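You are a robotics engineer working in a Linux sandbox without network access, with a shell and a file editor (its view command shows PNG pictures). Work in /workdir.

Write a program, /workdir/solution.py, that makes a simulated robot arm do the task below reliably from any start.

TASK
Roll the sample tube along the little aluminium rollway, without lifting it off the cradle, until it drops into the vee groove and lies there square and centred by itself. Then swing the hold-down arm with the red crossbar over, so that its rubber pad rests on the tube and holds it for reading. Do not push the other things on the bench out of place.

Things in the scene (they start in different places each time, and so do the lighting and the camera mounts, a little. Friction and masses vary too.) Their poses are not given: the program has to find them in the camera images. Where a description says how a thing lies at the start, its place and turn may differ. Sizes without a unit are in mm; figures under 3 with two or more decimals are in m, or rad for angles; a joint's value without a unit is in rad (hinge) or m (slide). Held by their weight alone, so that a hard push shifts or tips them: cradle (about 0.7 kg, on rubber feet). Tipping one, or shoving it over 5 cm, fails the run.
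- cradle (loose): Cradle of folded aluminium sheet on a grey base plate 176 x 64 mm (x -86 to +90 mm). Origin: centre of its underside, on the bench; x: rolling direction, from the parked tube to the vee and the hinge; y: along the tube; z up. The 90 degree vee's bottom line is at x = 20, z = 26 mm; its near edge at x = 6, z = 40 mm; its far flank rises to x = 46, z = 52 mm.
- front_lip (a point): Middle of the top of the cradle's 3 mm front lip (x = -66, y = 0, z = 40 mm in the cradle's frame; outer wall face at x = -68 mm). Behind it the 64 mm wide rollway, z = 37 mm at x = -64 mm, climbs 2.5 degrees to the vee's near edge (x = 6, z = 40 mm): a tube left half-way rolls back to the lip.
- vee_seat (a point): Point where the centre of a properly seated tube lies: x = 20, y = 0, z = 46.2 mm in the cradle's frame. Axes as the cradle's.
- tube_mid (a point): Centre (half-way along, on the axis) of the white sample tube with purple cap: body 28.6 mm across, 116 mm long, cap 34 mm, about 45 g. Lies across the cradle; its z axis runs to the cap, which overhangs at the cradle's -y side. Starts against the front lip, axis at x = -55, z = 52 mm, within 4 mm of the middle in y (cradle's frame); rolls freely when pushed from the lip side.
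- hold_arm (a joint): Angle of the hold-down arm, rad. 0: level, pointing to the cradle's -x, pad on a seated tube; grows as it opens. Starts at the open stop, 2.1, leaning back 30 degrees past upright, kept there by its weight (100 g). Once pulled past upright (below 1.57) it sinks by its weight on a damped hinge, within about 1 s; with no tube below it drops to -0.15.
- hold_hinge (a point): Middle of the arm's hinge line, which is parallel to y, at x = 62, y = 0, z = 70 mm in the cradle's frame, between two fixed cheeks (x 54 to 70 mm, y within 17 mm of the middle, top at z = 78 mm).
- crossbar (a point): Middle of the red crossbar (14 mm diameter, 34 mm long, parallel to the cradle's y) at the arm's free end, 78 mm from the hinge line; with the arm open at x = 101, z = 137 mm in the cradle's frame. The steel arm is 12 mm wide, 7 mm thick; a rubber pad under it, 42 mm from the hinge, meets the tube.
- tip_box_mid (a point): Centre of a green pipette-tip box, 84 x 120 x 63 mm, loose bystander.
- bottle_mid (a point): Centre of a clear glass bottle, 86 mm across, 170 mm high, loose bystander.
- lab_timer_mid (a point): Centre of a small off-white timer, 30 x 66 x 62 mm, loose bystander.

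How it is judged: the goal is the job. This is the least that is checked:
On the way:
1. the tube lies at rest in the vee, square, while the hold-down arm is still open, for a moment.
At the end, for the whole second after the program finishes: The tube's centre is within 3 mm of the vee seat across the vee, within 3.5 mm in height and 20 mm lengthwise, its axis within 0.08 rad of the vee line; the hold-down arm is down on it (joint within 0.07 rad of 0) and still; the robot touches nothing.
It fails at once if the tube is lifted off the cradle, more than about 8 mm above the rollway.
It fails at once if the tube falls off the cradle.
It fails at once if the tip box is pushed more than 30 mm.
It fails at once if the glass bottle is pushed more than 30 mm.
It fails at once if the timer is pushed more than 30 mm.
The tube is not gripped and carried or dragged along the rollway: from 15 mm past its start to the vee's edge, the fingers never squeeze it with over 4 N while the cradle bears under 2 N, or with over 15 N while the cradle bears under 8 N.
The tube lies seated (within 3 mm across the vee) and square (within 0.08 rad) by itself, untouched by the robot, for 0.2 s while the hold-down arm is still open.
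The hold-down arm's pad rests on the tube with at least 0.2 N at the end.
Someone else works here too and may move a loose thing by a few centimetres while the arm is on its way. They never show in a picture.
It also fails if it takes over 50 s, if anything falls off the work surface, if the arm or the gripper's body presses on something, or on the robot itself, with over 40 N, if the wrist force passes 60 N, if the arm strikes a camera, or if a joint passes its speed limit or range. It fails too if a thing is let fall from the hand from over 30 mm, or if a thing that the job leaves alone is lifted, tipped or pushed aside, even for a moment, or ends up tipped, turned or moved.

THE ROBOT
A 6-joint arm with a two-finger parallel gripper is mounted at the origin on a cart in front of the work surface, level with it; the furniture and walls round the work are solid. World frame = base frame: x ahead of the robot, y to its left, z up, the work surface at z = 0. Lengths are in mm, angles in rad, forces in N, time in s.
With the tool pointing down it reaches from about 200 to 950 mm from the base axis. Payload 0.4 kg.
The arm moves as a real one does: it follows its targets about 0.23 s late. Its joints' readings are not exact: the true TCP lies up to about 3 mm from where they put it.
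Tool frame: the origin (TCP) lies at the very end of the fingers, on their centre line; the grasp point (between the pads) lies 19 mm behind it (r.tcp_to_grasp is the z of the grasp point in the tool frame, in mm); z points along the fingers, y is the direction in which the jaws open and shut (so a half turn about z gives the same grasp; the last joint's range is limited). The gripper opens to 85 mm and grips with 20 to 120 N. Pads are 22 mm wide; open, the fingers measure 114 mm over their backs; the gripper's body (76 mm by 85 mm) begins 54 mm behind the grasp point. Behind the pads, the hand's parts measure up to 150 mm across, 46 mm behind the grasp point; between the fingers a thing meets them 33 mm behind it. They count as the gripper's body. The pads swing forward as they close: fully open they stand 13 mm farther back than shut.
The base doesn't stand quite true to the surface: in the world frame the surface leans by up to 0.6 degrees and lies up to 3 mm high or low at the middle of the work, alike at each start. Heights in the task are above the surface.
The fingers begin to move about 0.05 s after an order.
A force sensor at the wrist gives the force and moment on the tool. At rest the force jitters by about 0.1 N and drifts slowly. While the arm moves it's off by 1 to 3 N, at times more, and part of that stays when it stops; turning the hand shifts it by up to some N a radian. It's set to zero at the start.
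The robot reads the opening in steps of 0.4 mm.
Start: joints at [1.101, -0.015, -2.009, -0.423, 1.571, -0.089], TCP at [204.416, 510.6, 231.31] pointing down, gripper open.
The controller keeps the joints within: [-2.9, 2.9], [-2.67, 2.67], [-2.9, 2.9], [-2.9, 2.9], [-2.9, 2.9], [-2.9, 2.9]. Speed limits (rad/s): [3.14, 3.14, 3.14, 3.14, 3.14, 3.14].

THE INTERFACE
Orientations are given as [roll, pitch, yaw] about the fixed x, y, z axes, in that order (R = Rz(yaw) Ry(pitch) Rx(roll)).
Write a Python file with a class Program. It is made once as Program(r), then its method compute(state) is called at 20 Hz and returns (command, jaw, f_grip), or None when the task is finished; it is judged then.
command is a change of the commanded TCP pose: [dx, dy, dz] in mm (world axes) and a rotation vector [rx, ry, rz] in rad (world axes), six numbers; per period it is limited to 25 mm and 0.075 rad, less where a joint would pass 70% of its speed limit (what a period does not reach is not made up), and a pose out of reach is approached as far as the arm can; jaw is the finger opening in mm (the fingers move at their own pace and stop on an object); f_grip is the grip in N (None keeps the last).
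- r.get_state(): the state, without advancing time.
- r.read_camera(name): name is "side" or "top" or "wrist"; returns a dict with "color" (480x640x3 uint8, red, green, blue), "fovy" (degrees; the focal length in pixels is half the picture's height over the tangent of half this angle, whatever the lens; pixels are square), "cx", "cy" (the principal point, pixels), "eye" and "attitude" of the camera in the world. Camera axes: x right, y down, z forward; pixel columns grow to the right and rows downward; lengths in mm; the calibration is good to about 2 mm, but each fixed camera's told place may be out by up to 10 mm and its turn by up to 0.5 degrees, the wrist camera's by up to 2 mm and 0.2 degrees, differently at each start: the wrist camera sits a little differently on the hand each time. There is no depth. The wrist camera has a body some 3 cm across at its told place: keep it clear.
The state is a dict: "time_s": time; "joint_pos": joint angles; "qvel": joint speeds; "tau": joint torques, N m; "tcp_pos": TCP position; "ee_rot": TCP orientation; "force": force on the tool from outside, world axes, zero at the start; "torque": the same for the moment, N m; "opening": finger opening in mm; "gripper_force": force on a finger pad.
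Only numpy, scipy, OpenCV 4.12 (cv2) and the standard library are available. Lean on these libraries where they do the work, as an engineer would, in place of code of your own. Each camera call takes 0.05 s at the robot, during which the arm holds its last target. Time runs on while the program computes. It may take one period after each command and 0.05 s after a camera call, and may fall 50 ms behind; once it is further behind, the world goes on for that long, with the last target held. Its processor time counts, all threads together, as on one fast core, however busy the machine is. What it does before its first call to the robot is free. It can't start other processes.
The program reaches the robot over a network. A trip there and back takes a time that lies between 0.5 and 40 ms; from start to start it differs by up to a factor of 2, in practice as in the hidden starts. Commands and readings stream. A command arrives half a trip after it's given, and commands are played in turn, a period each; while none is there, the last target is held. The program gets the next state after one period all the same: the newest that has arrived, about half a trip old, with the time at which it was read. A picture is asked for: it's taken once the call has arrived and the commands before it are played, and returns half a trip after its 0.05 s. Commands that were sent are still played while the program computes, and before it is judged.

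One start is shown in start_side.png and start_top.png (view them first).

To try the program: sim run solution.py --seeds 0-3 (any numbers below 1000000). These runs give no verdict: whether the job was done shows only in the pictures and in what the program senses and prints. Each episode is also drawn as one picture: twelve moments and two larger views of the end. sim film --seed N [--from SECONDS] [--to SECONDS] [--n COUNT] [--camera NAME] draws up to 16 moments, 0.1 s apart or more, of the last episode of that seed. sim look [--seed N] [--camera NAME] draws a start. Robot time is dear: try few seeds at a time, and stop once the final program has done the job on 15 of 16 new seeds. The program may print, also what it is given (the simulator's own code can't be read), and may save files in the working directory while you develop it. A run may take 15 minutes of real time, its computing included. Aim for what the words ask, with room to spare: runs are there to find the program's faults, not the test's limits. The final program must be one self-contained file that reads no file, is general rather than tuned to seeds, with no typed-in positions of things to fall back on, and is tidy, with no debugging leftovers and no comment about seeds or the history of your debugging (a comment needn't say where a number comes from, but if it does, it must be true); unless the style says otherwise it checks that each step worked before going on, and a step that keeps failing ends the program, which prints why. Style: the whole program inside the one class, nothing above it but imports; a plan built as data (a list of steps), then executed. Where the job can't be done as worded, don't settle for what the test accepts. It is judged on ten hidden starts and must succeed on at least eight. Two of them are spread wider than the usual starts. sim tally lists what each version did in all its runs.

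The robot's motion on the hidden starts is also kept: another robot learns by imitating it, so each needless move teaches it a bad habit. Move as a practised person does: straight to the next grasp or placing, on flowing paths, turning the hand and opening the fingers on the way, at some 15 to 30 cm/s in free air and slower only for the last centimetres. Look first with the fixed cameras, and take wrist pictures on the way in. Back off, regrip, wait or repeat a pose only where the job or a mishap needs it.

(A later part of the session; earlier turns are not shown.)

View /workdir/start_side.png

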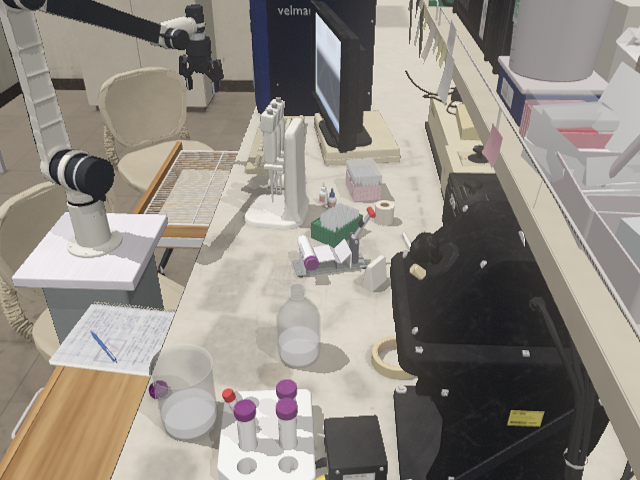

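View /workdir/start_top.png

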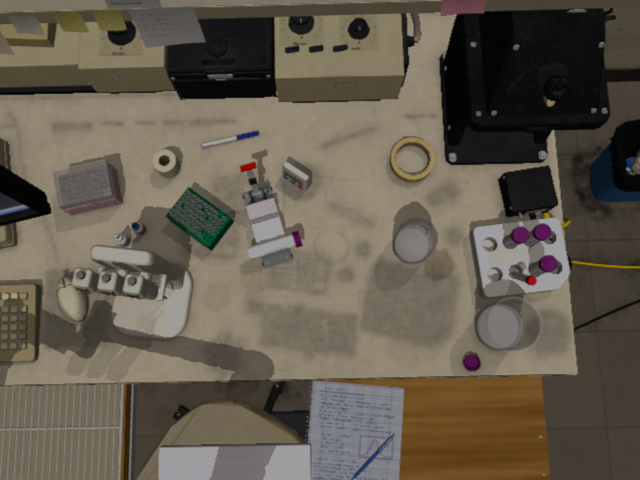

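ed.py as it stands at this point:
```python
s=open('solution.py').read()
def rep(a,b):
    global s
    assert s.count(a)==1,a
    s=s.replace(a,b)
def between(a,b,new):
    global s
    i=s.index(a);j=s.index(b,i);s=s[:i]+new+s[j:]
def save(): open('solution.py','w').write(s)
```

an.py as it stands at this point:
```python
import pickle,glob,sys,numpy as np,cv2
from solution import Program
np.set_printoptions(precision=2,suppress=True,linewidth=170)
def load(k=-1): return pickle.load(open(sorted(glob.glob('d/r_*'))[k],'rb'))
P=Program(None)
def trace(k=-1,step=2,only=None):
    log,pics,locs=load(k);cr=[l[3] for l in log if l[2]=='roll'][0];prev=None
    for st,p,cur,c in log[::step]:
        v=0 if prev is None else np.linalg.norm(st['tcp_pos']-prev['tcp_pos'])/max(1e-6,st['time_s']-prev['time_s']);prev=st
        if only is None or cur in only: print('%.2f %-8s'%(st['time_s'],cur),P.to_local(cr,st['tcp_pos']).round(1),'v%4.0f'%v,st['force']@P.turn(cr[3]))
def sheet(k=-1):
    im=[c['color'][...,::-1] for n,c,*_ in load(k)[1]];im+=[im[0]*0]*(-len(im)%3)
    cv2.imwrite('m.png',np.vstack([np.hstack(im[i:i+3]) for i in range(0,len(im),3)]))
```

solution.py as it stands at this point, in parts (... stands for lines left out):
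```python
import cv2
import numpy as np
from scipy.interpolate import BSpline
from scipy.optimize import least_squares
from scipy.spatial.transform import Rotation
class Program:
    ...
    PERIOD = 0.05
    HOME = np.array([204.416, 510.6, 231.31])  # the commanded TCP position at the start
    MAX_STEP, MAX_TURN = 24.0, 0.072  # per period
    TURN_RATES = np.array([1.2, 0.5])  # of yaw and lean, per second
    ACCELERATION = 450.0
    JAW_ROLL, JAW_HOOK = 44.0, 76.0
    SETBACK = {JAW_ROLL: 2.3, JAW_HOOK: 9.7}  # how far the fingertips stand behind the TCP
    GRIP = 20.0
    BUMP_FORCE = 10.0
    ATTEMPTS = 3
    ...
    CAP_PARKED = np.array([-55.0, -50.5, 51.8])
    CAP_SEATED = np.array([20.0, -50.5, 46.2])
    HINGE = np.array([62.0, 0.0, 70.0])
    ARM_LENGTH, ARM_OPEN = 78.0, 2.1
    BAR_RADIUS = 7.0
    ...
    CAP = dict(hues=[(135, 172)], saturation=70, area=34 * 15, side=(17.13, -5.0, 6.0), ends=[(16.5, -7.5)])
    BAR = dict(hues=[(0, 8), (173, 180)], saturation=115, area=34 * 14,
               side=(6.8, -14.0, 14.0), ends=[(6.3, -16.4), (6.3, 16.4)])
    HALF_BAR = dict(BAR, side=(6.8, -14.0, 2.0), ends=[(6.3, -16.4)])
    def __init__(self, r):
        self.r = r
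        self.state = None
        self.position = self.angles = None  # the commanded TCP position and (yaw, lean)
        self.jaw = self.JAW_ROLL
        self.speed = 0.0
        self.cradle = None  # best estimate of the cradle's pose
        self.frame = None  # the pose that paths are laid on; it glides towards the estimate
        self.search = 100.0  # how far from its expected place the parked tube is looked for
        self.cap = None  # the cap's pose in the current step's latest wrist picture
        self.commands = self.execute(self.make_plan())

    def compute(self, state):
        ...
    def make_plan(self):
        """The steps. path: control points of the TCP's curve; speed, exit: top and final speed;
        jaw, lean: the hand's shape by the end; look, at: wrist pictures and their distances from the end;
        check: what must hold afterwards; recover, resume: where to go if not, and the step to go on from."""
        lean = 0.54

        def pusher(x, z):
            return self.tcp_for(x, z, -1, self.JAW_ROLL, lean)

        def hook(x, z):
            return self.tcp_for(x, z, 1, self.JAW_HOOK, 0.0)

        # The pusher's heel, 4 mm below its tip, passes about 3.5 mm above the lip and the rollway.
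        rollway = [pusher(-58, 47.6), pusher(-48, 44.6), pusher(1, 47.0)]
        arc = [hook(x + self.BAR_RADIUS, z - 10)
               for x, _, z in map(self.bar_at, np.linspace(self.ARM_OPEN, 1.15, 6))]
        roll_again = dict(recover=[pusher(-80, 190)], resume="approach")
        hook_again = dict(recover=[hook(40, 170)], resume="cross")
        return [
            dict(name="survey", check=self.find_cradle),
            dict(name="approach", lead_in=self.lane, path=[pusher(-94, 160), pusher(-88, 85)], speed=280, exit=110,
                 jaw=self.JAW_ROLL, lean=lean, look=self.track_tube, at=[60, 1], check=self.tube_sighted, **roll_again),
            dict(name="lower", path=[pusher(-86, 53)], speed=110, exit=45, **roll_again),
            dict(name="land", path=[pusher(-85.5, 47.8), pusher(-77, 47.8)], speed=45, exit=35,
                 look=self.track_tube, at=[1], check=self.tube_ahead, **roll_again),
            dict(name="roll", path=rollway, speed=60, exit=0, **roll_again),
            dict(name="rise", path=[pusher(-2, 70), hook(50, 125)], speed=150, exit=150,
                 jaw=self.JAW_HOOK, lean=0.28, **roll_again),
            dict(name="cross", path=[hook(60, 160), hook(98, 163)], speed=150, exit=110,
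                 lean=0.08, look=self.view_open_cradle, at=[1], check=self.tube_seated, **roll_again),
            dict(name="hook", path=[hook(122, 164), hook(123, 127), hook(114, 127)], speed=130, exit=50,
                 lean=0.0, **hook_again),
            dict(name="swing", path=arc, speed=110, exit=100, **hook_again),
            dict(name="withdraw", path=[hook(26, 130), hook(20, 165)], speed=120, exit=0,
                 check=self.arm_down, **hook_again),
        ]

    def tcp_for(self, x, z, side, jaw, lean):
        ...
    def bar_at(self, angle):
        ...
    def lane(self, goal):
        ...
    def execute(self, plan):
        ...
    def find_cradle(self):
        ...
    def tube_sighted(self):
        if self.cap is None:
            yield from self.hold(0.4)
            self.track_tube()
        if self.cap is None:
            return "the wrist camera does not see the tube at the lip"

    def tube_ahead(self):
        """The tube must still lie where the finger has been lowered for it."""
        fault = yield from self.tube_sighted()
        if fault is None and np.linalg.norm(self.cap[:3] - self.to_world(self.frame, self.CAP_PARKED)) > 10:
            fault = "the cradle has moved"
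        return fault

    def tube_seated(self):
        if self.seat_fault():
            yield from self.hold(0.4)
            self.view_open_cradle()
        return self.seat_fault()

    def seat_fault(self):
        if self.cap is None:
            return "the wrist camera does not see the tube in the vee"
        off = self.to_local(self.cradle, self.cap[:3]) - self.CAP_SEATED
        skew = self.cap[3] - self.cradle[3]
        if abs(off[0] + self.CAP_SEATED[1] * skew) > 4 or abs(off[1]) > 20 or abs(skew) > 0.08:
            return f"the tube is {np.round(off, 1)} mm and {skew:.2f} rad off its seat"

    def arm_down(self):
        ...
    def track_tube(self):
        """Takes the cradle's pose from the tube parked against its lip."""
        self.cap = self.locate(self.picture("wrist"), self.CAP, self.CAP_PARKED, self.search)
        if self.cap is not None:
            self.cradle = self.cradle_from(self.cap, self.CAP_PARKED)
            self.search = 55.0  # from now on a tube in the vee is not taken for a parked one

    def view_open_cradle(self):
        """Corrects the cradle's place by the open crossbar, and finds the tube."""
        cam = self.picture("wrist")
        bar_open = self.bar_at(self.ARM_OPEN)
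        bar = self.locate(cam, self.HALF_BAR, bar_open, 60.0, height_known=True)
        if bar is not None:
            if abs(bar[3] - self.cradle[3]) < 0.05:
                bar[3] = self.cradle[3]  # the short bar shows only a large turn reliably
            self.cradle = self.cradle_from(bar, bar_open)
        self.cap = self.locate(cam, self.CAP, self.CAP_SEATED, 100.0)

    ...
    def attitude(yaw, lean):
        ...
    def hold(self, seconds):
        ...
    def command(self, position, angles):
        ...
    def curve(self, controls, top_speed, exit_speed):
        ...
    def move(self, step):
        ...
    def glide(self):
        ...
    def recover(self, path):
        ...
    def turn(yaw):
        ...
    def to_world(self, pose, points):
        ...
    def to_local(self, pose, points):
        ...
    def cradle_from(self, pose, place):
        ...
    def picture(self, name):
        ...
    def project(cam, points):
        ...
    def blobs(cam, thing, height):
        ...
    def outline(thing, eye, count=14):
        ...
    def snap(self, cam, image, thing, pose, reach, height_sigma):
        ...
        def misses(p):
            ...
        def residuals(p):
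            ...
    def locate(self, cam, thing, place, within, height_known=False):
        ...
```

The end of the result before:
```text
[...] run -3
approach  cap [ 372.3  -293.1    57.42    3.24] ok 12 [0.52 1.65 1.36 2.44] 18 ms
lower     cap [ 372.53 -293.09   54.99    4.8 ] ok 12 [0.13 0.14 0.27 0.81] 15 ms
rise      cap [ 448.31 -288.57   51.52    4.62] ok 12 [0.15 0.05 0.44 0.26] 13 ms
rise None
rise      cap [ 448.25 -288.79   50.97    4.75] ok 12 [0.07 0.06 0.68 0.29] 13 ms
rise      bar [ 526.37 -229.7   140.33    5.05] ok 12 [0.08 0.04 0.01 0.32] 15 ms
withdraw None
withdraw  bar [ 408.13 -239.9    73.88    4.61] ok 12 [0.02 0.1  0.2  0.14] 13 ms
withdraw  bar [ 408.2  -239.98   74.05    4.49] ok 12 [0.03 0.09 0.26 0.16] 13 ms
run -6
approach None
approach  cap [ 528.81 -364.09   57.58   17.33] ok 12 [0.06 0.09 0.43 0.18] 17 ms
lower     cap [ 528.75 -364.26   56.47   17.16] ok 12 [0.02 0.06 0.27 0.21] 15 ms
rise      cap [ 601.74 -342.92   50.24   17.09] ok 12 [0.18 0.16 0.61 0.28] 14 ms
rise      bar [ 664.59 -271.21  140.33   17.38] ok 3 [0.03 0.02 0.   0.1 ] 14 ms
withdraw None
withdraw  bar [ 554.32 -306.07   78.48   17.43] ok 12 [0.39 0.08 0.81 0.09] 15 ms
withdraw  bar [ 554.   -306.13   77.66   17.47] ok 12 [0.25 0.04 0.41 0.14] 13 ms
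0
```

```bash
cd /workdir; python3 - <<'E'
from ed import *
between("    def tube_ahead","    def tube_seated","")
rep("check=self.tube_ahead","check=self.tube_sighted")
rep('''        self.search = 100.0  # how far from its expected place the parked tube is looked for
''','''        self.heights = []  # of the parked tube, in every wrist picture that showed it
''')
between('''        """Takes the cradle's pose from the tube parked''',"    def view_open_cradle",'''        """Takes the cradle's pose from the tube parked against its lip."""
        within = 55.0 if self.heights else 100.0  # once seen, a tube in the vee is not taken for a parked one
        cap = self.locate(self.picture("wrist"), self.CAP, self.CAP_PARKED, within)
        if cap is not None:
            self.heights.append(cap[2])
            if abs(cap[2] - np.median(self.heights)) < 3.0:
                self.cap, self.cradle = cap, self.cradle_from(cap, self.CAP_PARKED)

''')
rep("the cap's pose in the current step's latest wrist picture","the cap's pose, if the current step has seen it")
save()
E
cat solution.py hooks.py > dbg.py; sim run dbg.py --seeds 60-63;  python3 -c "
from an import *
trace(k=-1,step=2)"
```

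```text
seed 60: ran (20.54 s)
  peaks (forces smoothed over 0.04 s; joint_speed as a share of its limit): {'wrist_N': 1.11, 'joint_speed': 0.32}
  printed:
    3.76 approach cap tcp [-82.  59. 186.] ('off', [-9.1, 3.4, 4.2], -0.9, 'z', 56.0)
    4.12 approach cap tcp [-73.  10. 141.] ('off', [0.0, -0.1, -0.9], 0.1, 'z', 55.1)
    4.74 land cap tcp [-69.  -1.  69.] ('off', [0.3, 0.9, -0.0], 0.5, 'z', 55.0)
    7.11 cross bar tcp [ 27.  -1. 133.] None
    7.11 cross cap tcp [ 27.  -1. 133.] ('off', [-78.3, 0.4, -4.8], -0.3, 'z', 44.7)
    7.62 cross bar tcp [ 59.   0. 153.] ('off', [1.9, 0.7, 0.0], 0.6, 'z', 140.6)
    7.62 cross cap tcp [ 57.  -0. 153.] ('off', [-55.6, -1.7, 8.7], -0.7, 'z', 58.2)
    cross: the tube is [-55.6  -1.7   8.7] mm and -0.01 rad off its seat
    9.34 approach cap tcp [-63.   0. 183.] ('off', [-2.1, -1.5, 1.1], -0.2, 'z', 56.1)
    9.91 approach cap tcp [-68.   0. 125.] ('off', [-0.4, 0.1, -0.2], -0.1, 'z', 56.0)
    10.53 land cap tcp [-66.  -0.  69.] ('off', [0.2, 0.5, -0.6], 0.1, 'z', 55.4)
    12.89 cross bar tcp [ 27.  -1. 133.] None
    12.89 cross cap tcp [ 27.  -1. 133.] ('off', [-78.1, 0.6, -7.9], 0.1, 'z', 41.9)
    13.41 cross bar tcp [ 59.   0. 153.] ('off', [1.8, 1.5, 0.0], 1.2, 'z', 140.9)
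    13.41 cross cap tcp [ 57.  -1. 153.] ('off', [-55.4, -2.3, 8.4], -0.3, 'z', 58.1)
    cross: the tube is [-55.4  -2.3   8.4] mm and -0.01 rad off its seat
    15.12 approach cap tcp [-63.   0. 183.] ('off', [-1.5, -2.2, 0.1], -0.3, 'z', 55.5)
    15.69 approach cap tcp [-69.   0. 125.] ('off', [-0.2, 0.1, -0.0], 0.2, 'z', 55.5)
    16.31 land cap tcp [-66.  -0.  69.] ('off', [0.1, 0.5, -0.4], 0.1, 'z', 55.1)
    18.68 cross bar tcp [ 27.  -1. 133.] None
    18.68 cross cap tcp [ 27.  -1. 133.] ('off', [-78.0, 0.4, -5.2], 0.0, 'z', 44.4)
    19.18 cross bar tcp [ 59.   0. 153.] ('off', [1.8, 1.5, 0.0], 1.0, 'z', 140.6)
    19.18 cross cap tcp [ 57.  -1. 153.] ('off', [-55.0, -2.4, 8.6], -0.6, 'z', 58.1)
    cross: the tube is [-55.   -2.4   8.6] mm and -0.01 rad off its seat
    Giving up: 'cross' failed 3 times.
    cradle [ 4.2297e+02 -3.5066e+02  3.3200e+00  4.0000e-01]
seed 61: ran (10.43 s)
  peaks (forces smoothed over 0.04 s; joint_speed as a share of its limit): {'wrist_N': 2.97, 'joint_speed': 0.49}
  printed:
    2.96 approach cap tcp [-126.   -6.  183.] ('off', [-1.2, 4.8, 5.8], 0.9, 'z', 57.6)
    3.32 approach cap tcp [-82.  -6. 138.] ('off', [0.4, 0.1, -1.4], -0.0, 'z', 56.2)
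    3.92 land cap tcp [-67.  -3.  69.] ('off', [-0.4, 0.1, -0.1], -0.2, 'z', 56.1)
    6.29 cross bar tcp [ 28.  -0. 131.] ('off', [0.9, 0.3, -0.0], 0.1, 'z', 141.6)
    6.29 cross cap tcp [ 27.  -0. 131.] ('off', [0.5, -0.7, 0.1], 0.1, 'z', 50.6)
    8.45 withdraw bar tcp [-18.   0. 151.] None
    8.76 withdraw bar tcp [-19.   0. 154.] ('off', [0.4, -0.1, -0.2], -0.1, 'z', 74.1)
    9.07 withdraw bar tcp [-18.   0. 155.] ('off', [0.4, -0.2, -0.0], -0.4, 'z', 74.3)
    Done: the tube is seated and the hold-down arm rests on it.
    cradle [5.2476e+02 3.1300e+01 4.3000e+00 9.0000e-02]
seed 62: ran (10.72 s)
  peaks (forces smoothed over 0.04 s; joint_speed as a share of its limit): {'wrist_N': 1.73, 'joint_speed': 0.48}
  printed:
    3.21 approach cap tcp [-129.   18.  184.] ('off', [13.0, 5.8, 6.0], 0.9, 'z', 57.8)
    3.58 approach cap tcp [-91.  -2. 135.] ('off', [-0.2, 0.1, -0.5], 0.2, 'z', 57.3)
    4.19 land cap tcp [-68.  -3.  68.] ('off', [-0.4, 0.2, -0.2], 0.1, 'z', 57.2)
    6.56 cross bar tcp [ 28.  -0. 131.] ('off', [1.7, -2.5, 0.0], 0.2, 'z', 142.7)
    6.56 cross cap tcp [ 26.   2. 131.] ('off', [-0.2, 2.9, -0.1], -0.1, 'z', 51.5)
    8.72 withdraw bar tcp [-17.  -0. 152.] None
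    9.04 withdraw bar tcp [-19.   0. 154.] ('off', [0.2, 0.4, -0.7], -0.5, 'z', 74.7)
    9.36 withdraw bar tcp [-18.   0. 155.] ('off', [0.1, 0.4, -0.7], -0.4, 'z', 74.7)
    Done: the tube is seated and the hold-down arm rests on it.
    cradle [ 5.3030e+02 -1.8121e+02  5.3600e+00 -1.6000e-01]
seed 63: ran (10.72 s)
  peaks (forces smoothed over 0.04 s; joint_speed as a share of its limit): {'wrist_N': 1.84, 'joint_speed': 0.46}
  printed:
    3.26 approach cap tcp [-118.   25.  183.] ('off', [10.4, 12.6, 5.0], -1.4, 'z', 56.8)
    3.62 approach cap tcp [-88.  -6. 136.] ('off', [-0.5, 0.3, -0.6], 0.1, 'z', 56.2)
    4.23 land cap tcp [-68.  -3.  68.] ('off', [-0.6, 0.4, 0.3], 0.1, 'z', 56.5)
    6.59 cross bar tcp [ 28.  -0. 131.] ('off', [1.5, 4.6, 0.0], 0.1, 'z', 142.0)
    6.59 cross cap tcp [ 26.  -5. 131.] ('off', [-0.1, -3.8, 0.2], -0.1, 'z', 51.1)
    8.75 withdraw bar tcp [-18.  -0. 151.] None
    9.06 withdraw bar tcp [-19.   0. 154.] ('off', [-0.1, -0.0, -0.7], -0.0, 'z', 74.0)
    9.37 withdraw bar tcp [-18.   0. 155.] ('off', [-0.1, -0.0, -0.7], -0.5, 'z', 74.0)
    Done: the tube is seated and the hold-down arm rests on it.
    cradle [ 5.1116e+02 -1.6111e+02  4.6800e+00 -5.0000e-02]
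seed 60 drawn, picture: /workdir/pics/film_12_60.png
seed 61 drawn, picture: /workdir/pics/film_12_61.png
seed 62 drawn, picture: /workdir/pics/film_12_62.png
seed 63 drawn, picture: /workdir/pics/film_12_63.png
4 run
0.00 approach [139.  877.1 225.5] v   0 [0. 0. 0.]
0.16 approach [138.9 877.1 225.6] v   1 [ 0.16  0.3  -0.02]
0.26 approach [138.9 877.  226.8] v  12 [ 0.23  0.64 -0.47]
0.36 approach [137.6 874.8 227.9] v  27 [ 0.16  1.34 -0.66]
0.46 approach [136.4 867.4 228.1] v  75 [ 0.06  1.25 -0.42]
0.56 approach [134.3 856.  228.4] v 116 [ 0.92  0.82 -0.47]
0.66 approach [131.1 840.7 229. ] v 157 [ 0.48  0.97 -0.14]
0.76 approach [126.4 821.  229.3] v 202 [0.93 0.73 0.84]
0.86 approach [120.8 797.8 229.7] v 239 [0.72 0.69 0.7 ]
0.96 approach [114.5 772.6 230. ] v 260 [ 0.37  0.57 -0.92]
1.06 approach [107.8 746.2 230.2] v 272 [-0.2   0.56 -0.73]
1.16 approach [100.8 719.4 230.3] v 277 [ 0.24  0.92 -1.94]
1.26 approach [ 93.7 692.4 230.3] v 279 [0.2  0.73 0.28]
1.36 approach [ 86.5 665.4 230.3] v 280 [ 0.71 -0.05  0.34]
1.46 approach [ 79.1 638.3 230.2] v 280 [ 0.82  1.55 -0.64]
1.56 approach [ 71.8 611.3 230. ] v 280 [-0.58 -0.37 -0.51]
1.66 approach [ 64.3 584.3 229.7] v 280 [ 0.22 -0.61  0.45]
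1.76 approach [ 56.8 557.4 229.4] v 280 [-0.24  0.54  0.5 ]
1.86 approach [ 49.2 530.5 229.1] v 279 [ 0.5   1.74 -0.15]
1.96 approach [ 41.6 503.6 228.7] v 279 [-0.21  0.53 -0.55]
2.06 approach [ 33.9 476.9 228.2] v 279 [ 0.41 -0.51  0.22]
2.16 approach [ 26.1 450.1 227.7] v 278 [ 0.09  0.67 -0.16]
2.26 approach [ 18.3 423.5 227.4] v 278 [-0.02  1.19  0.29]
2.36 approach [  9.9 397.1 227.4] v 277 [ 0.12 -0.49  1.05]
2.46 approach [  1.4 370.7 225.9] v 278 [ 0.36  0.86 -0.18]
2.56 approach [ -7.7 344.1 223.1] v 282 [-0.95  0.96  0.01]
2.66 approach [-16.7 317.1 221.1] v 285 [-0.85  0.99 -0.2 ]
2.76 approach [-24.5 290.9 220.4] v 274 [ 0.17  0.6  -0.82]
2.86 approach [-31.6 265.2 219.3] v 268 [-0.15  0.39 -0.08]
2.96 approach [-39.2 238.8 217.8] v 274 [ 0.18  0.65 -0.93]
3.06 approach [-47.2 211.8 215.9] v 283 [ 0.62  1.18 -0.24]
3.16 approach [-54.3 185.8 213.6] v 270 [-0.09 -0.61 -0.09]
3.26 approach [-60.2 161.8 210.8] v 249 [0.48 0.77 0.16]
3.36 approach [-65.1 139.1 207.6] v 235 [-0.19  0.73  0.12]
3.46 approach [-68.9 117.1 203.6] v 226 [ 0.33 -1.08 -0.63]
3.56 approach [-71.7  95.7 198.5] v 222 [-0.91 -0.25  0.78]
3.66 approach [-73.4  74.8 191.9] v 220 [0.17 0.78 0.04]
3.76 approach [-73.8  54.8 183.2] v 218 [0.99 0.4  0.09]
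3.92 approach [-72.9  29.5 165.6] v 185 [-0.8   0.55  0.02]
4.03 approach [-72.8  18.8 154.6] v 153 [-0.23 -0.35 -0.19]
4.12 approach [-72.5   9.5 141.7] v 159 [-1.23  1.08 -0.29]
4.29 lower    [-71.6   1.4 118.3] v 149 [-0.37  0.56 -0.76]
4.39 lower    [-71.1  -0.6 106.2] v 123 [ 0.35  0.64 -0.38]
4.49 lower    [-70.5  -1.5  94.4] v 118 [-0.02  0.91 -0.94]
4.59 land     [-69.8  -1.9  83.2] v 113 [-0.17  0.03 -0.59]
4.69 land     [-69.3  -2.   73.3] v  99 [ 0.27  0.81 -0.84]
4.86 roll     [-65.4  -1.9  63.2] v  65 [-0.18  0.54 -0.39]
4.96 roll     [-62.   -1.3  60.1] v  46 [ 0.18  0.42 -0.67]
5.06 roll     [-57.6  -0.2  58. ] v  50 [-0.17  1.33 -0.74]
5.16 roll     [-52.3   1.2  56.3] v  57 [ 0.23  0.78 -0.58]
5.26 roll     [-46.5   1.1  56. ] v  58 [-0.55  0.94 -0.12]
5.36 roll     [-40.5   0.7  56. ] v  60 [-0.58  1.07  0.37]
5.46 roll     [-34.5   0.4  55.9] v  60 [-0.83  0.67  0.05]
5.56 roll     [-28.6   0.2  55.7] v  59 [-0.9   0.51 -0.37]
5.66 roll     [-22.6   0.1  55.6] v  60 [-0.45  0.08 -0.4 ]
5.76 roll     [-16.7   0.   55.5] v  59 [-1.14  0.4  -0.18]
5.86 roll     [-10.7  -0.   55.5] v  60 [ 0.08  0.15 -0.3 ]
5.96 roll     [-4.8 -0.1 55.5] v  60 [-0.7   0.1  -0.43]
6.06 roll     [ 1.2 -0.1 55.7] v  60 [-0.38  0.68 -0.33]
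6.16 rise     [ 7.2 -0.1 55.8] v  60 [-0.51  0.22 -0.11]
6.26 rise     [12.9  0.1 56.1] v  57 [-0.27  0.79 -0.47]
6.36 rise     [16.3  0.3 57.7] v  38 [-0.3  -0.11 -1.22]
6.46 rise     [17.6  0.3 63.9] v  63 [-0.77  0.49 -1.01]
6.56 rise     [17.6 -0.2 72.9] v  90 [-0.28  0.99 -0.71]
6.66 rise     [16.8 -0.4 83.1] v 102 [-0.02 -0.18 -0.99]
6.76 cross    [15.4 -0.5 93.8] v 108 [ 0.31  0.31 -0.47]
6.86 cross    [ 14.8  -0.6 104.8] v 110 [-1.04  0.67  0.19]
6.96 cross    [ 17.2  -0.7 116.6] v 120 [-0.49  0.67 -1.15]
7.06 cross    [ 23.   -0.8 127.9] v 128 [ 0.62 -0.5   0.11]
7.22 cross    [ 39.2  -0.6 142.3] v 130 [-0.13  0.17  0.72]
7.33 cross    [ 49.6   0.6 148.2] v 121 [-0.57  1.13  0.01]
7.42 cross    [ 55.3   0.4 151.6] v  66 [ 0.04 -0.31  0.32]
7.53 cross    [ 58.    0.5 152.6] v  29 [-0.14  0.12 -0.12]
7.62 recover  [ 59.1   0.4 153. ] v  11 [-0.71  0.94 -0.34]
7.79 recover  [ 59.5   0.1 153.2] v   4 [-1.08  0.84 -0.41]
7.89 recover  [ 59.7   0.1 153.6] v   4 [-0.82  0.72 -0.27]
7.99 recover  [ 59.5   0.4 155.9] v  24 [ 0.04  0.3  -1.11]
8.09 recover  [ 59.2   0.1 163.6] v  77 [-0.21  1.26 -1.23]
8.19 recover  [ 58.4   0.1 173.8] v 102 [ 0.59  1.03 -0.65]
8.29 recover  [ 56.4   1.3 182.7] v  92 [ 0.28  1.17 -0.33]
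8.39 recover  [ 49.5   0.8 190.1] v 101 [ 0.53  1.07 -0.41]
8.49 recover  [ 38.2  -0.7 196.2] v 130 [-1.47  1.22 -0.31]
8.59 recover  [ 22.9  -0.5 198.1] v 154 [-1.33  0.55  0.1 ]
8.69 recover  [  5.9  -0.3 198.9] v 170 [-0.67  0.5   0.36]
8.79 recover  [-11.6  -0.2 199.2] v 175 [-0.54  0.88 -0.55]
8.89 recover  [-28.9  -0.6 199.4] v 173 [-0.44  1.13 -0.13]
8.99 approach [-42.1  -0.5 199.4] v 132 [-0.67 -0.07 -0.27]
9.09 approach [-50.7   0.1 198.3] v  87 [-0.84  0.06  0.54]
9.19 approach [-56.2   0.5 194. ] v  70 [ 0.45  0.19 -0.33]
9.29 approach [-59.7   0.7 187.8] v  72 [0.01 0.43 0.35]
9.46 approach [-64.1   1.1 171.8] v 100 [ 0.13  0.68 -0.4 ]
9.56 approach [-66.4   0.4 163.6] v  86 [-0.29  0.91  0.01]
9.66 approach [-67.1   0.2 153.8] v  98 [-0.05  0.68  0.83]
9.76 approach [-67.7  -0.1 143.2] v 106 [-0.27 -0.45 -0.31]
9.86 approach [-68.3  -0.5 132.1] v 111 [0.91 1.51 0.2 ]
10.03 lower    [-69.3  -0.8 113.6] v 111 [-1.26  0.55 -0.89]
10.12 lower    [-68.9  -0.9 105.6] v  80 [-0.29  0.72 -0.41]
10.22 lower    [-68.6  -1.1  97.2] v  84 [-0.49  0.5  -0.16]
10.32 land     [-68.1  -1.1  87.7] v  95 [-0.18  0.99  0.63]
10.43 land     [-67.5  -1.   77.8] v  99 [-0.02  0.11  0.3 ]
10.53 land     [-66.8  -1.1  69.8] v  81 [-0.13  0.1   0.18]
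10.69 roll     [-63.1  -1.1  62.1] v  51 [-0.49  0.34 -0.58]
10.79 roll     [-59.6  -0.7  59.7] v  42 [-1.03  0.86 -0.21]
10.89 roll     [-54.9   0.3  57.9] v  51 [-0.23  0.65 -0.11]
10.99 roll     [-49.5   1.3  56.5] v  57 [ 0.11  1.   -0.28]
11.09 roll     [-43.6   0.9  56.3] v  58 [-0.16  0.44 -0.63]
11.19 roll     [-37.7   0.4  56.2] v  59 [-0.22  0.8  -0.66]
11.29 roll     [-31.8   0.   56.1] v  60 [-0.08  0.73 -0.46]
11.39 roll     [-25.8  -0.2  55.9] v  60 [-0.18  0.06 -0.51]
11.49 roll     [-19.9  -0.3  55.9] v  60 [-0.32  0.39 -0.62]
11.59 roll     [-13.9  -0.4  55.8] v  60 [-0.27  0.96  0.19]
11.69 roll     [-7.9 -0.5 55.8] v  60 [-0.26  1.05 -0.52]
11.79 roll     [-1.9 -0.5 55.9] v  60 [-1.18  0.56 -0.97]
11.89 roll     [ 4.1 -0.6 56.1] v  60 [-0.2   0.61 -0.46]
11.99 rise     [10.1 -0.6 56.3] v  60 [-0.44  0.73 -0.36]
12.09 rise     [14.9 -0.5 57. ] v  49 [-0.56  0.38 -0.62]
12.19 rise     [17.  -0.1 60.5] v  41 [-0.11  0.83 -1.  ]
12.29 rise     [17.6 -0.5 68.5] v  80 [0.15 0.86 0.08]
12.39 rise     [17.1 -0.8 78.2] v  97 [-0.25 -0.32 -1.04]
12.49 cross    [16.  -1.  88.7] v 106 [ 0.18  0.47 -0.78]
12.59 cross    [14.7 -1.1 99.5] v 109 [-0.24  0.44  0.08]
12.69 cross    [ 15.4  -1.1 110.9] v 114 [-0.79  0.18 -0.7 ]
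12.79 cross    [ 19.6  -1.3 122.7] v 125 [-1.11  0.46 -0.74]
12.89 cross    [ 27.   -1.4 133.2] v 129 [-0.17  0.72  0.56]
13.06 cross    [ 44.4  -0.4 145.5] v 128 [0.25 0.5  0.04]
13.16 cross    [ 52.6  -0.3 150.7] v  97 [-0.13  0.76 -0.06]
13.26 cross    [ 56.8  -0.2 152.6] v  46 [ 0.2   0.99 -0.26]
13.36 cross    [ 58.5  -0.3 153.2] v  18 [-0.49  1.47  0.06]
13.53 recover  [ 59.3  -0.6 153.4] v   5 [-0.13  0.56 -0.18]
13.62 recover  [ 59.4  -0.6 153.6] v   2 [-0.04  0.83 -0.1 ]
13.72 recover  [ 59.3  -0.2 154.3] v   8 [-0.6   0.85 -0.79]
13.82 recover  [ 59.   -0.1 159.6] v  53 [-0.4   0.9  -0.29]
13.93 recover  [ 58.7  -0.1 169.1] v  95 [-0.33  0.66 -0.59]
14.03 recover  [ 58.2   1.1 179. ] v  99 [-0.13  0.65 -0.77]
14.12 recover  [ 53.2   1.5 186.6] v  92 [-1.7   0.36 -0.48]
14.22 recover  [ 44.1  -0.3 194.3] v 120 [ 0.38 -0.12  0.47]
14.32 recover  [ 30.5  -0.4 197.8] v 141 [0.16 0.92 0.08]
14.43 recover  [ 14.2  -0.1 198.9] v 164 [ 0.04  0.35 -0.31]
14.53 recover  [ -3.2   0.1 199.4] v 174 [ 0.4   1.07 -0.83]
14.62 recover  [-20.6   0.1 199.6] v 174 [ 1.13  0.86 -0.24]
14.72 approach [-36.6  -0.2 199.7] v 160 [-0.72 -0.05 -0.85]
14.82 approach [-47.1   0.2 199.7] v 105 [-0.18  0.85 -0.71]
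14.93 approach [-54.    1.  196.9] v  75 [-0.21  0.23  0.13]
15.03 approach [-58.4   1.3 191.6] v  69 [-0.28  0.45  0.47]
15.12 approach [-61.2   1.5 183.7] v  84 [-0.53  0.35  1.09]
15.29 approach [-65.9   1.3 168.1] v  98 [-0.12  0.79 -0.01]
15.39 approach [-66.8   0.7 159. ] v  92 [-0.7   1.04  0.75]
15.49 approach [-67.3   0.3 148.4] v 106 [ 0.37  0.99 -0.33]
15.59 approach [-67.8  -0.2 137.3] v 111 [-0.5   0.52  0.15]
15.69 approach [-68.2  -0.6 126. ] v 114 [-0.46 -0.12 -0.21]
15.86 lower    [-68.6  -0.8 108.8] v 103 [ 0.05 -0.29 -0.82]
15.96 lower    [-68.4  -1.  101. ] v  79 [-0.16  0.6   0.07]
16.06 lower    [-68.   -1.2  92. ] v  90 [-0.69  0.75 -0.01]
16.16 land     [-67.5  -1.2  82.2] v  98 [-0.11  1.    0.05]
16.26 land     [-66.8  -1.1  73. ] v  92 [-0.16  1.1  -1.42]
16.43 roll     [-64.1  -1.2  63.1] v  61 [-0.37  0.54 -0.97]
16.52 roll     [-61.3  -1.   60.2] v  40 [-0.6   0.25 -0.95]
16.62 roll     [-57.2  -0.2  58.3] v  46 [-0.13  1.09 -0.62]
16.73 roll     [-52.1   0.9  56.7] v  55 [-0.07  0.47 -0.39]
16.82 roll     [-46.4   1.   56.1] v  58 [-0.13  0.16 -0.09]
16.93 roll     [-40.5   0.5  56. ] v  59 [-0.02  0.94 -0.31]
17.02 roll     [-34.6   0.1  55.9] v  59 [-0.16  0.74 -0.36]
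17.12 roll     [-28.7  -0.2  55.8] v  60 [-0.42  1.16 -0.25]
17.23 roll     [-22.7  -0.3  55.6] v  60 [-0.54  0.57 -0.51]
17.32 roll     [-16.7  -0.4  55.6] v  60 [-0.35  0.51 -0.4 ]
17.43 roll     [-10.8  -0.5  55.6] v  60 [-0.19  0.76  0.42]
17.52 roll     [-4.8 -0.5 55.6] v  60 [0.04 0.48 0.58]
17.62 roll     [ 1.2 -0.6 55.8] v  60 [-0.12  1.05 -0.21]
17.73 rise     [ 7.2 -0.6 55.9] v  60 [-0.24 -0.19 -0.12]
17.82 rise     [12.9 -0.5 56.2] v  57 [-0.45  0.62 -1.01]
17.93 rise     [16.3 -0.2 57.8] v  38 [ 0.42  0.15 -0.91]
18.02 rise     [17.6 -0.3 63.9] v  63 [-0.28  0.92 -0.29]
18.12 rise     [17.6 -0.7 72.9] v  90 [-0.31  1.19 -0.98]
18.23 rise     [16.7 -1.  83.1] v 102 [-0.18  0.24 -1.22]
18.32 cross    [15.4 -1.1 93.8] v 108 [ 0.44  0.85 -0.48]
18.43 cross    [ 14.8  -1.1 104.8] v 110 [-0.58  0.36 -0.48]
18.52 cross    [ 17.2  -1.2 116.6] v 120 [-0.78  1.99 -0.66]
18.62 cross    [ 23.   -1.4 128. ] v 128 [-0.32  0.15 -0.54]
18.78 cross    [ 38.3  -1.3 141.8] v 130 [ 0.01  0.56 -0.62]
18.88 cross    [ 49.1  -0.1 148. ] v 125 [1.19 0.35 1.05]
18.98 cross    [ 54.9  -0.3 151.5] v  69 [0.1  0.47 0.21]
19.08 cross    [ 57.9  -0.2 152.6] v  31 [ 0.05  1.15 -0.41]
19.18 cross    [ 59.   -0.3 153. ] v  12 [-0.07  0.79 -0.38]
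```

```bash
cd /workdir; sim film --seed 60 --from 5.0 --to 8.0 --n 16 --camera wrist; python3 -c "
from an import *
log,pics,locs=load(-1)
im=[c['color'][...,::-1] for n,c,*_ in pics[:6]]
cv2.imwrite('m.png',np.vstack([np.hstack(im[i:i+3]) for i in range(0,len(im),3)]))"; ls -t pics | head -2
```

View /workdir/m.png

```text
picture: /workdir/pics/part_0_60.png
part_0_60.png
film_12_63.png
```

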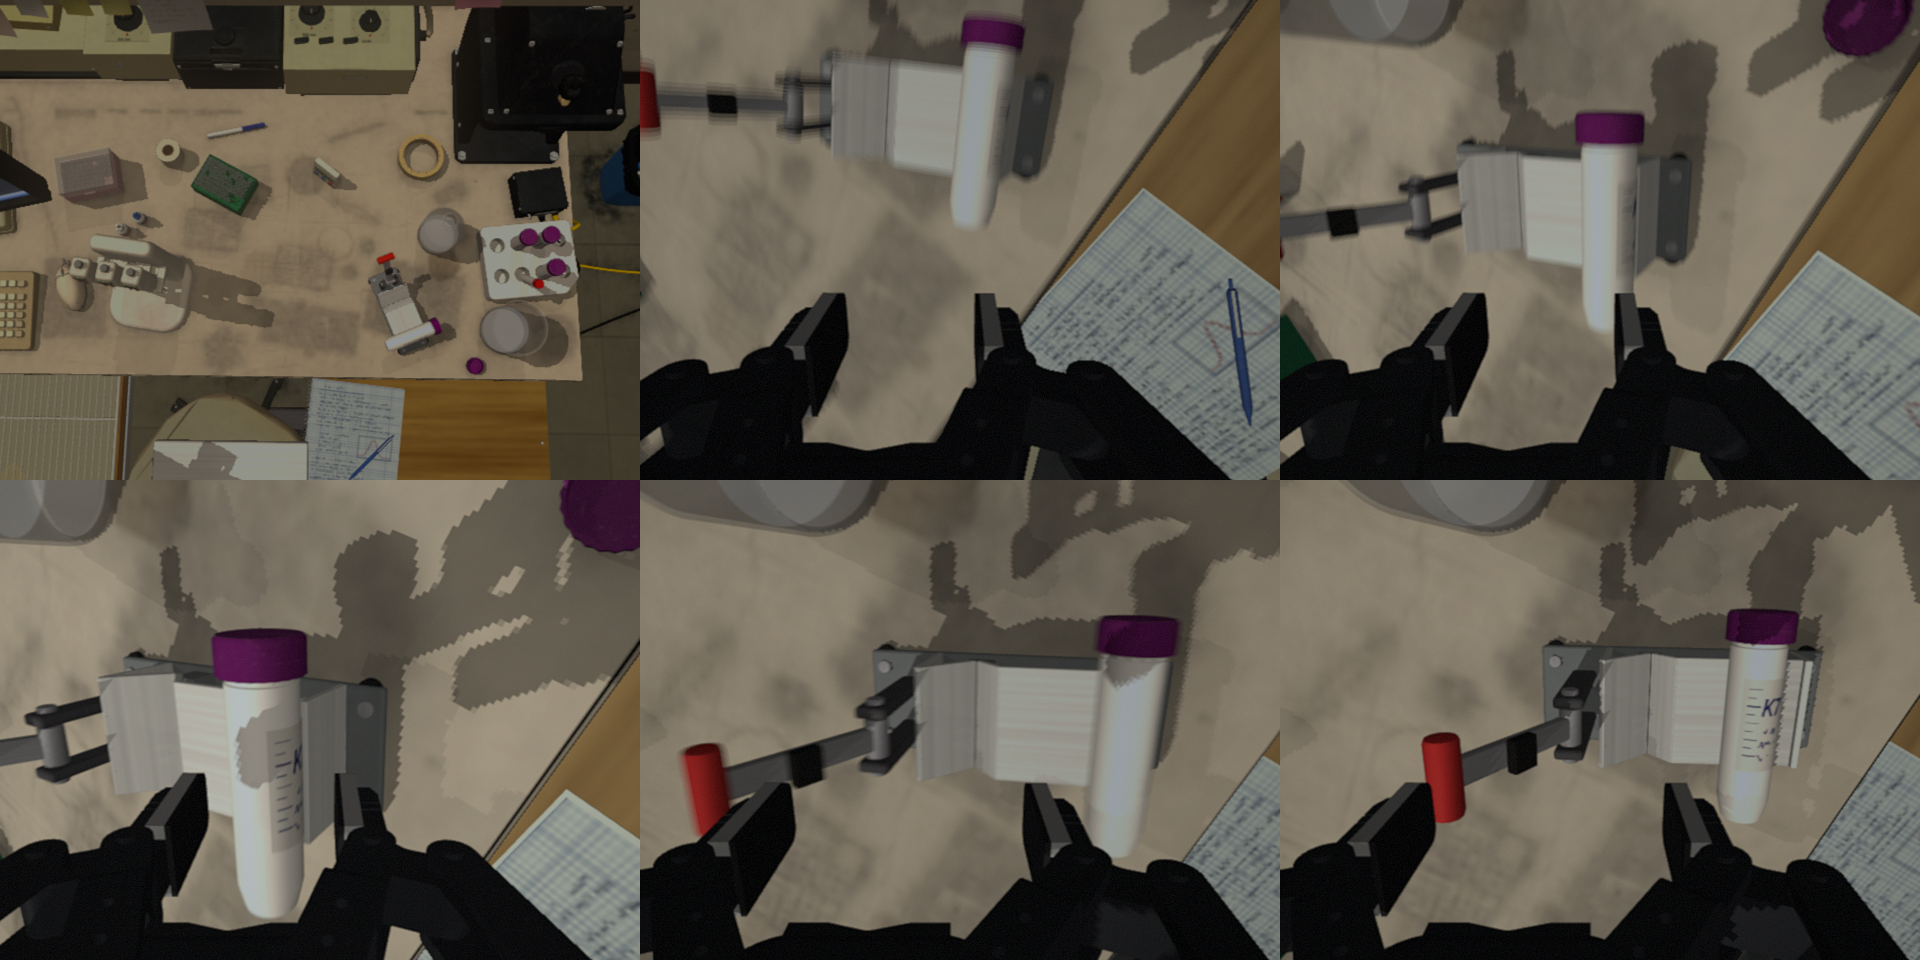

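View /workdir/pics/part_0_60.png

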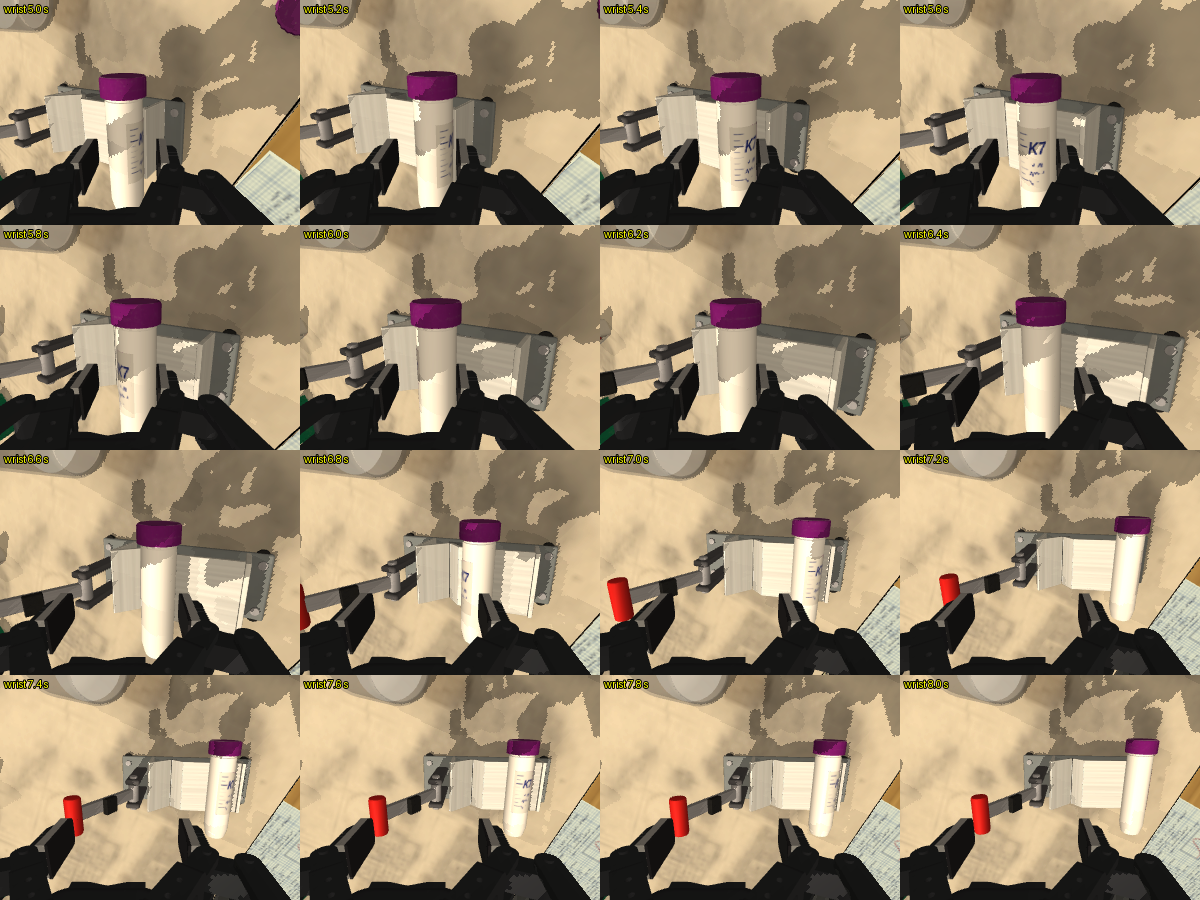

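```bash
cd /workdir; python3 - <<'E'
from ed import *
rep("pusher(1, 47.0)]","pusher(2, 47.0)]")
rep('''speed=60, exit=0, **roll_again''','''speed=60, exit=0, check=self.stroke_finished, **roll_again''')
rep('''path=[pusher(-2, 70), hook(50, 125)], speed=150, exit=150,
                 jaw=self.JAW_HOOK, lean=0.28,''','''path=[pusher(0, 70), hook(52, 125)], speed=150, exit=150, lean=0.28,''')
rep('''                 lean=0.08, look''','''                 jaw=self.JAW_HOOK, lean=0.08, look''')
rep('''    def tube_seated(self):''','''    def stroke_finished(self):
        """The arm lags its targets: lets the fingertip get past the vee's edge before it is lifted."""
        for _ in range(20):
            if np.linalg.norm(self.state["tcp_pos"] - self.position) < 7.0:
                return None
            yield from self.hold(self.PERIOD)
        return "the finger did not get to the vee"

    def tube_seated(self):''')
save()
E
cat > t9.py <<'E'
from an import *
class R:
    def read_camera(s,n): return s.c
r=R()
class Q(Program):
    def snap(s,*a):
        o=super().snap(*a);print('   ',s.to_local(s.cradle,o[0][:3]),round(np.degrees(o[0][3]-s.cradle[3]),1),round(o[1],2));return o
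P=Q(r)
for n,c,st,cur,cr in load(-1)[1][:11]:
    if cur=='cross': r.c=c;P.cradle=cr;print(P.locate(P.picture(n),P.HALF_BAR,P.bar_at(2.1),60,True))
E
python3 t9.py
```

```text
    [105.46   1.03 137.33] 0.0 0.64
    [105.39   1.49 137.33] 1.3 0.83
    [104.42   0.81 137.33] 9.0 0.38
    [104.16   0.57 137.33] 12.1 0.55
None
    [103.33   0.84 137.33] 0.2 0.83
    [103.19   0.83 137.33] 0.9 0.88
    [103.24   0.67 137.33] 0.5 0.98
    [103.23   0.67 137.33] 0.6 0.98
[ 516.34 -310.92  140.55    0.42]
    [105.23   2.55 137.33] 0.2 0.62
    [105.24   2.27 137.33] 1.1 0.88
    [105.63   2.13 137.33] 3.7 0.38
    [105.83   2.15 137.33] 4.8 0.71
None
    [103.13   1.63 137.33] 1.2 0.88
    [103.08   1.63 137.33] 1.6 0.88
    [103.14   1.49 137.33] 1.2 0.95
    [103.14   1.48 137.33] 1.2 0.95
[ 516.17 -311.12  140.9     0.42]
```

```bash
cd /workdir; python3 - <<'E'
from ed import *
between('''        """Corrects the cradle's place''','''        self.cap = self.locate(cam, self.CAP, self.CAP_SEATED''','''        """Finds the tube, and follows the cradle if its open crossbar shows that it has been moved."""
        cam = self.picture("wrist")
        bar_open = self.bar_at(self.ARM_OPEN)
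        bar = self.locate(cam, self.HALF_BAR, bar_open, 60.0, height_known=True)
        if bar is not None and np.any(np.abs(self.to_local(self.cradle, bar[:3]) - bar_open)[:2] > [6.0, 10.0]):
            self.cradle = self.cradle_from(bar, bar_open)
''')
rep("* skew) > 4","* skew) > 5")
save()
E
cat >> an.py <<'E'
def summary(ks):
    for k in ks:
        log,pics,locs=load(k);cr=[l[3] for l in log if l[2]=='roll'][-1];o=P.tcp_for(0,0,-1,44.,.54)
        C=np.array([P.to_local(cr,l[0]['tcp_pos'])-o for l in log if l[2] in('roll','rise')])
        heel=C+[-6.4,0,-3.9];fl=np.where(heel[:,0]<-68,0,np.where(heel[:,0]<-64,40,37+(heel[:,0]+64)*.0437))
        low=C[C[:,2]<50];F=np.array([l[0]['force'] for l in log if l[2] in('land','roll')])
        t=np.array([l[0]['time_s'] for l in log])
        print(cr[:2].round(),'clear %.1f'%(heel[:,2]-fl).min(),'z@contact %.1f'%C[np.argmin(abs(C[:,0]+68)),2],'reach %.1f'%low[:,0].max(),'maxx %.1f'%C[C[:,2]<62,0].max(),'F %.1f'%np.ptp(F,axis=0).max(),'gap %.2f'%np.diff(t).max())
E
cat solution.py hooks.py > dbg.py; sim run dbg.py --seeds 60; sim run dbg.py --seeds 100-104;  python3 -c "
from an import *
summary(range(-6,0))"
```

```text
seed 60: ran (11.52 s)
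  peaks (forces smoothed over 0.04 s; joint_speed as a share of its limit): {'wrist_N': 1.81, 'joint_speed': 0.32}
  printed:
    3.76 approach cap tcp [-82.  59. 186.] ('off', [-9.1, 3.4, 4.2], -0.9, 'z', 56.0)
    4.12 approach cap tcp [-73.  10. 141.] ('off', [0.0, -0.1, -0.9], 0.1, 'z', 55.1)
    4.74 land cap tcp [-69.  -1.  69.] ('off', [0.3, 0.9, -0.0], 0.5, 'z', 55.0)
    7.36 cross bar tcp [ 27.  -1. 134.] None
    7.36 cross cap tcp [ 27.  -1. 134.] ('off', [1.8, -0.4, -1.4], -0.3, 'z', 48.0)
    9.53 withdraw bar tcp [-17.   0. 152.] None
    9.84 withdraw bar tcp [-18.   0. 155.] ('off', [0.8, 0.6, 1.5], -0.2, 'z', 74.7)
    10.16 withdraw bar tcp [-18.   0. 155.] ('off', [0.8, 0.5, 1.7], -0.3, 'z', 74.9)
    Done: the tube is seated and the hold-down arm rests on it.
    cradle [ 4.2174e+02 -3.5225e+02  3.2200e+00  4.1000e-01]
seed 60 drawn, picture: /workdir/pics/film_13_60.png
1 run
seed 100: ran (10.94 s)
  peaks (forces smoothed over 0.04 s; joint_speed as a share of its limit): {'wrist_N': 2.56, 'joint_speed': 0.48}
  printed:
    3.16 approach cap tcp [-136.    4.  184.] ('off', [6.9, 17.8, -7.8], 1.5, 'z', 44.0)
    3.48 approach cap tcp [-95. -14. 150.] ('off', [-5.6, -0.7, 9.5], -1.9, 'z', 53.5)
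    4.08 land cap tcp [-67.  -4.  70.] ('off', [-8.4, -1.1, 11.6], -1.5, 'z', 55.6)
    6.79 cross bar tcp [ 28.   0. 132.] ('off', [2.6, 0.9, -0.0], 4.6, 'z', 141.1)
    6.79 cross cap tcp [ 28.   0. 132.] ('off', [2.4, 1.2, -1.8], 0.1, 'z', 48.2)
    8.95 withdraw bar tcp [-18.  -0. 153.] None
    9.27 withdraw bar tcp [-19.  -0. 155.] ('off', [1.2, 0.2, 1.9], -0.2, 'z', 75.7)
    9.58 withdraw bar tcp [-19.  -0. 155.] ('off', [1.2, 0.1, 2.2], -0.2, 'z', 76.0)
    Done: the tube is seated and the hold-down arm rests on it.
    cradle [ 5.3779e+02 -1.6163e+02  3.7900e+00 -3.6000e-01]
seed 101: ran (10.69 s)
  peaks (forces smoothed over 0.04 s; joint_speed as a share of its limit): {'wrist_N': 1.71, 'joint_speed': 0.49}
  printed:
    3.01 approach cap tcp [-132.   24.  182.] ('off', [1.3, 2.6, 4.8], 0.9, 'z', 56.6)
    3.32 approach cap tcp [-91.   3. 140.] ('off', [-0.5, 0.1, -0.2], 0.1, 'z', 56.4)
    3.93 land cap tcp [-68.  -2.  68.] ('off', [-0.8, 0.1, 0.3], 0.1, 'z', 56.7)
    6.54 cross bar tcp [ 28.  -0. 131.] ('off', [1.8, -2.6, 0.0], -0.0, 'z', 142.2)
    6.54 cross cap tcp [ 28.  -0. 131.] ('off', [1.4, 1.0, 0.5], -0.3, 'z', 51.6)
    8.70 withdraw bar tcp [-17.  -0. 152.] None
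    9.02 withdraw bar tcp [-19.   0. 154.] ('off', [1.4, -2.4, 0.9], -0.3, 'z', 75.8)
    9.32 withdraw bar tcp [-19.   0. 155.] ('off', [1.5, -2.4, 0.8], -0.2, 'z', 75.7)
    Done: the tube is seated and the hold-down arm rests on it.
    cradle [ 5.5897e+02 -6.5180e+01  4.8600e+00  9.0000e-02]
seed 102: ran (10.74 s)
  peaks (forces smoothed over 0.04 s; joint_speed as a share of its limit): {'wrist_N': 1.6, 'joint_speed': 0.47}
  printed:
    3.06 approach cap tcp [-143.   15.  181.] ('off', [-9.1, -8.9, 3.2], -0.6, 'z', 55.0)
    3.38 approach cap tcp [-87.   9. 141.] ('off', [-0.1, -0.2, -0.8], -0.1, 'z', 54.3)
    3.98 land cap tcp [-67.  -2.  69.] ('off', [-0.9, 0.0, 0.7], 0.6, 'z', 55.0)
    6.59 cross bar tcp [ 29.  -0. 131.] ('off', [0.7, 0.9, -0.0], 0.1, 'z', 140.5)
    6.59 cross cap tcp [ 29.  -0. 131.] ('off', [0.9, 0.8, -0.3], -0.3, 'z', 49.1)
    8.75 withdraw bar tcp [-17.  -0. 152.] None
    9.07 withdraw bar tcp [-18.   0. 155.] ('off', [0.8, 1.5, -0.7], -0.6, 'z', 72.5)
    9.38 withdraw bar tcp [-18.   0. 155.] ('off', [0.8, 1.5, -0.8], -0.5, 'z', 72.4)
    Done: the tube is seated and the hold-down arm rests on it.
    cradle [ 5.7085e+02 -1.2256e+02  3.1900e+00 -1.5000e-01]
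seed 103: ran (11.17 s)
  peaks (forces smoothed over 0.04 s; joint_speed as a share of its limit): {'wrist_N': 1.88, 'joint_speed': 0.42}
  printed:
    3.46 approach cap tcp [-119.   38.  186.] ('off', [-2.2, -17.3, 6.6], -1.4, 'z', 58.4)
    3.82 approach cap tcp [-83.  15. 136.] ('off', [-0.4, -0.3, -0.5], -0.2, 'z', 57.8)
    4.42 land cap tcp [-69.  -1.  68.] ('off', [-0.2, 0.4, -0.7], 0.0, 'z', 57.2)
    7.03 cross bar tcp [ 28.  -1. 132.] ('off', [1.2, 5.0, 0.0], 0.4, 'z', 142.7)
    7.03 cross cap tcp [ 28.  -1. 132.] ('off', [1.6, 0.7, 1.1], 0.1, 'z', 52.6)
    9.19 withdraw bar tcp [-18.   0. 151.] None
    9.50 withdraw bar tcp [-18.   0. 154.] ('off', [1.6, 4.6, 0.6], -0.7, 'z', 75.9)
    9.81 withdraw bar tcp [-18.   0. 155.] ('off', [1.5, 4.4, 1.0], -0.7, 'z', 76.3)
    Done: the tube is seated and the hold-down arm rests on it.
    cradle [ 4.7479e+02 -2.9912e+02  5.3600e+00 -7.0000e-02]
seed 104: ran (10.96 s)
  peaks (forces smoothed over 0.04 s; joint_speed as a share of its limit): {'wrist_N': 1.63, 'joint_speed': 0.46}
  printed:
    3.21 approach cap tcp [-133.   28.  187.] ('off', [11.2, -2.3, 6.6], -0.2, 'z', 58.4)
    3.58 approach cap tcp [-94.   4. 138.] ('off', [-0.7, -0.3, 0.1], -0.4, 'z', 58.6)
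    4.19 land cap tcp [-68.  -3.  68.] ('off', [0.5, 0.4, -1.4], 0.4, 'z', 57.1)
    6.81 cross bar tcp [ 28.  -0. 131.] ('off', [1.5, 1.4, 0.0], 0.1, 'z', 142.7)
    6.81 cross cap tcp [ 28.  -0. 131.] ('off', [1.1, 0.8, 1.2], -0.0, 'z', 52.7)
    8.97 withdraw bar tcp [-18.  -0. 152.] None
    9.29 withdraw bar tcp [-19.   0. 154.] ('off', [1.5, 1.2, 1.4], -0.5, 'z', 76.7)
    9.60 withdraw bar tcp [-18.   0. 155.] ('off', [1.5, 1.2, 1.3], -0.4, 'z', 76.6)
    Done: the tube is seated and the hold-down arm rests on it.
    cradle [ 5.3475e+02 -1.8836e+02  5.3200e+00 -6.0000e-02]
seed 100 drawn, picture: /workdir/pics/film_18_100.png
seed 101 drawn, picture: /workdir/pics/film_18_101.png
seed 102 drawn, picture: /workdir/pics/film_18_102.png
seed 103 drawn, picture: /workdir/pics/film_18_103.png
seed 104 drawn, picture: /workdir/pics/film_18_104.png
5 run
[ 422. -352.] clear 2.7 z@contact 46.6 reach 1.3 maxx 1.3 F 1.6 gap 0.12
[ 571. -123.] clear 2.6 z@contact 48.4 reach -0.1 maxx -0.1 F 1.6 gap 0.12
[559. -65.] clear 2.7 z@contact 48.6 reach -0.1 maxx -0.0 F 1.7 gap 0.12
[ 475. -299.] clear 2.8 z@contact 48.2 reach 0.1 maxx 0.1 F 1.9 gap 0.11
[ 538. -162.] clear 3.4 z@contact 46.1 reach -0.6 maxx -0.5 F 1.9 gap 0.12
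[ 535. -188.] clear 2.7 z@contact 49.1 reach -0.1 maxx -0.0 F 1.8 gap 0.12
```

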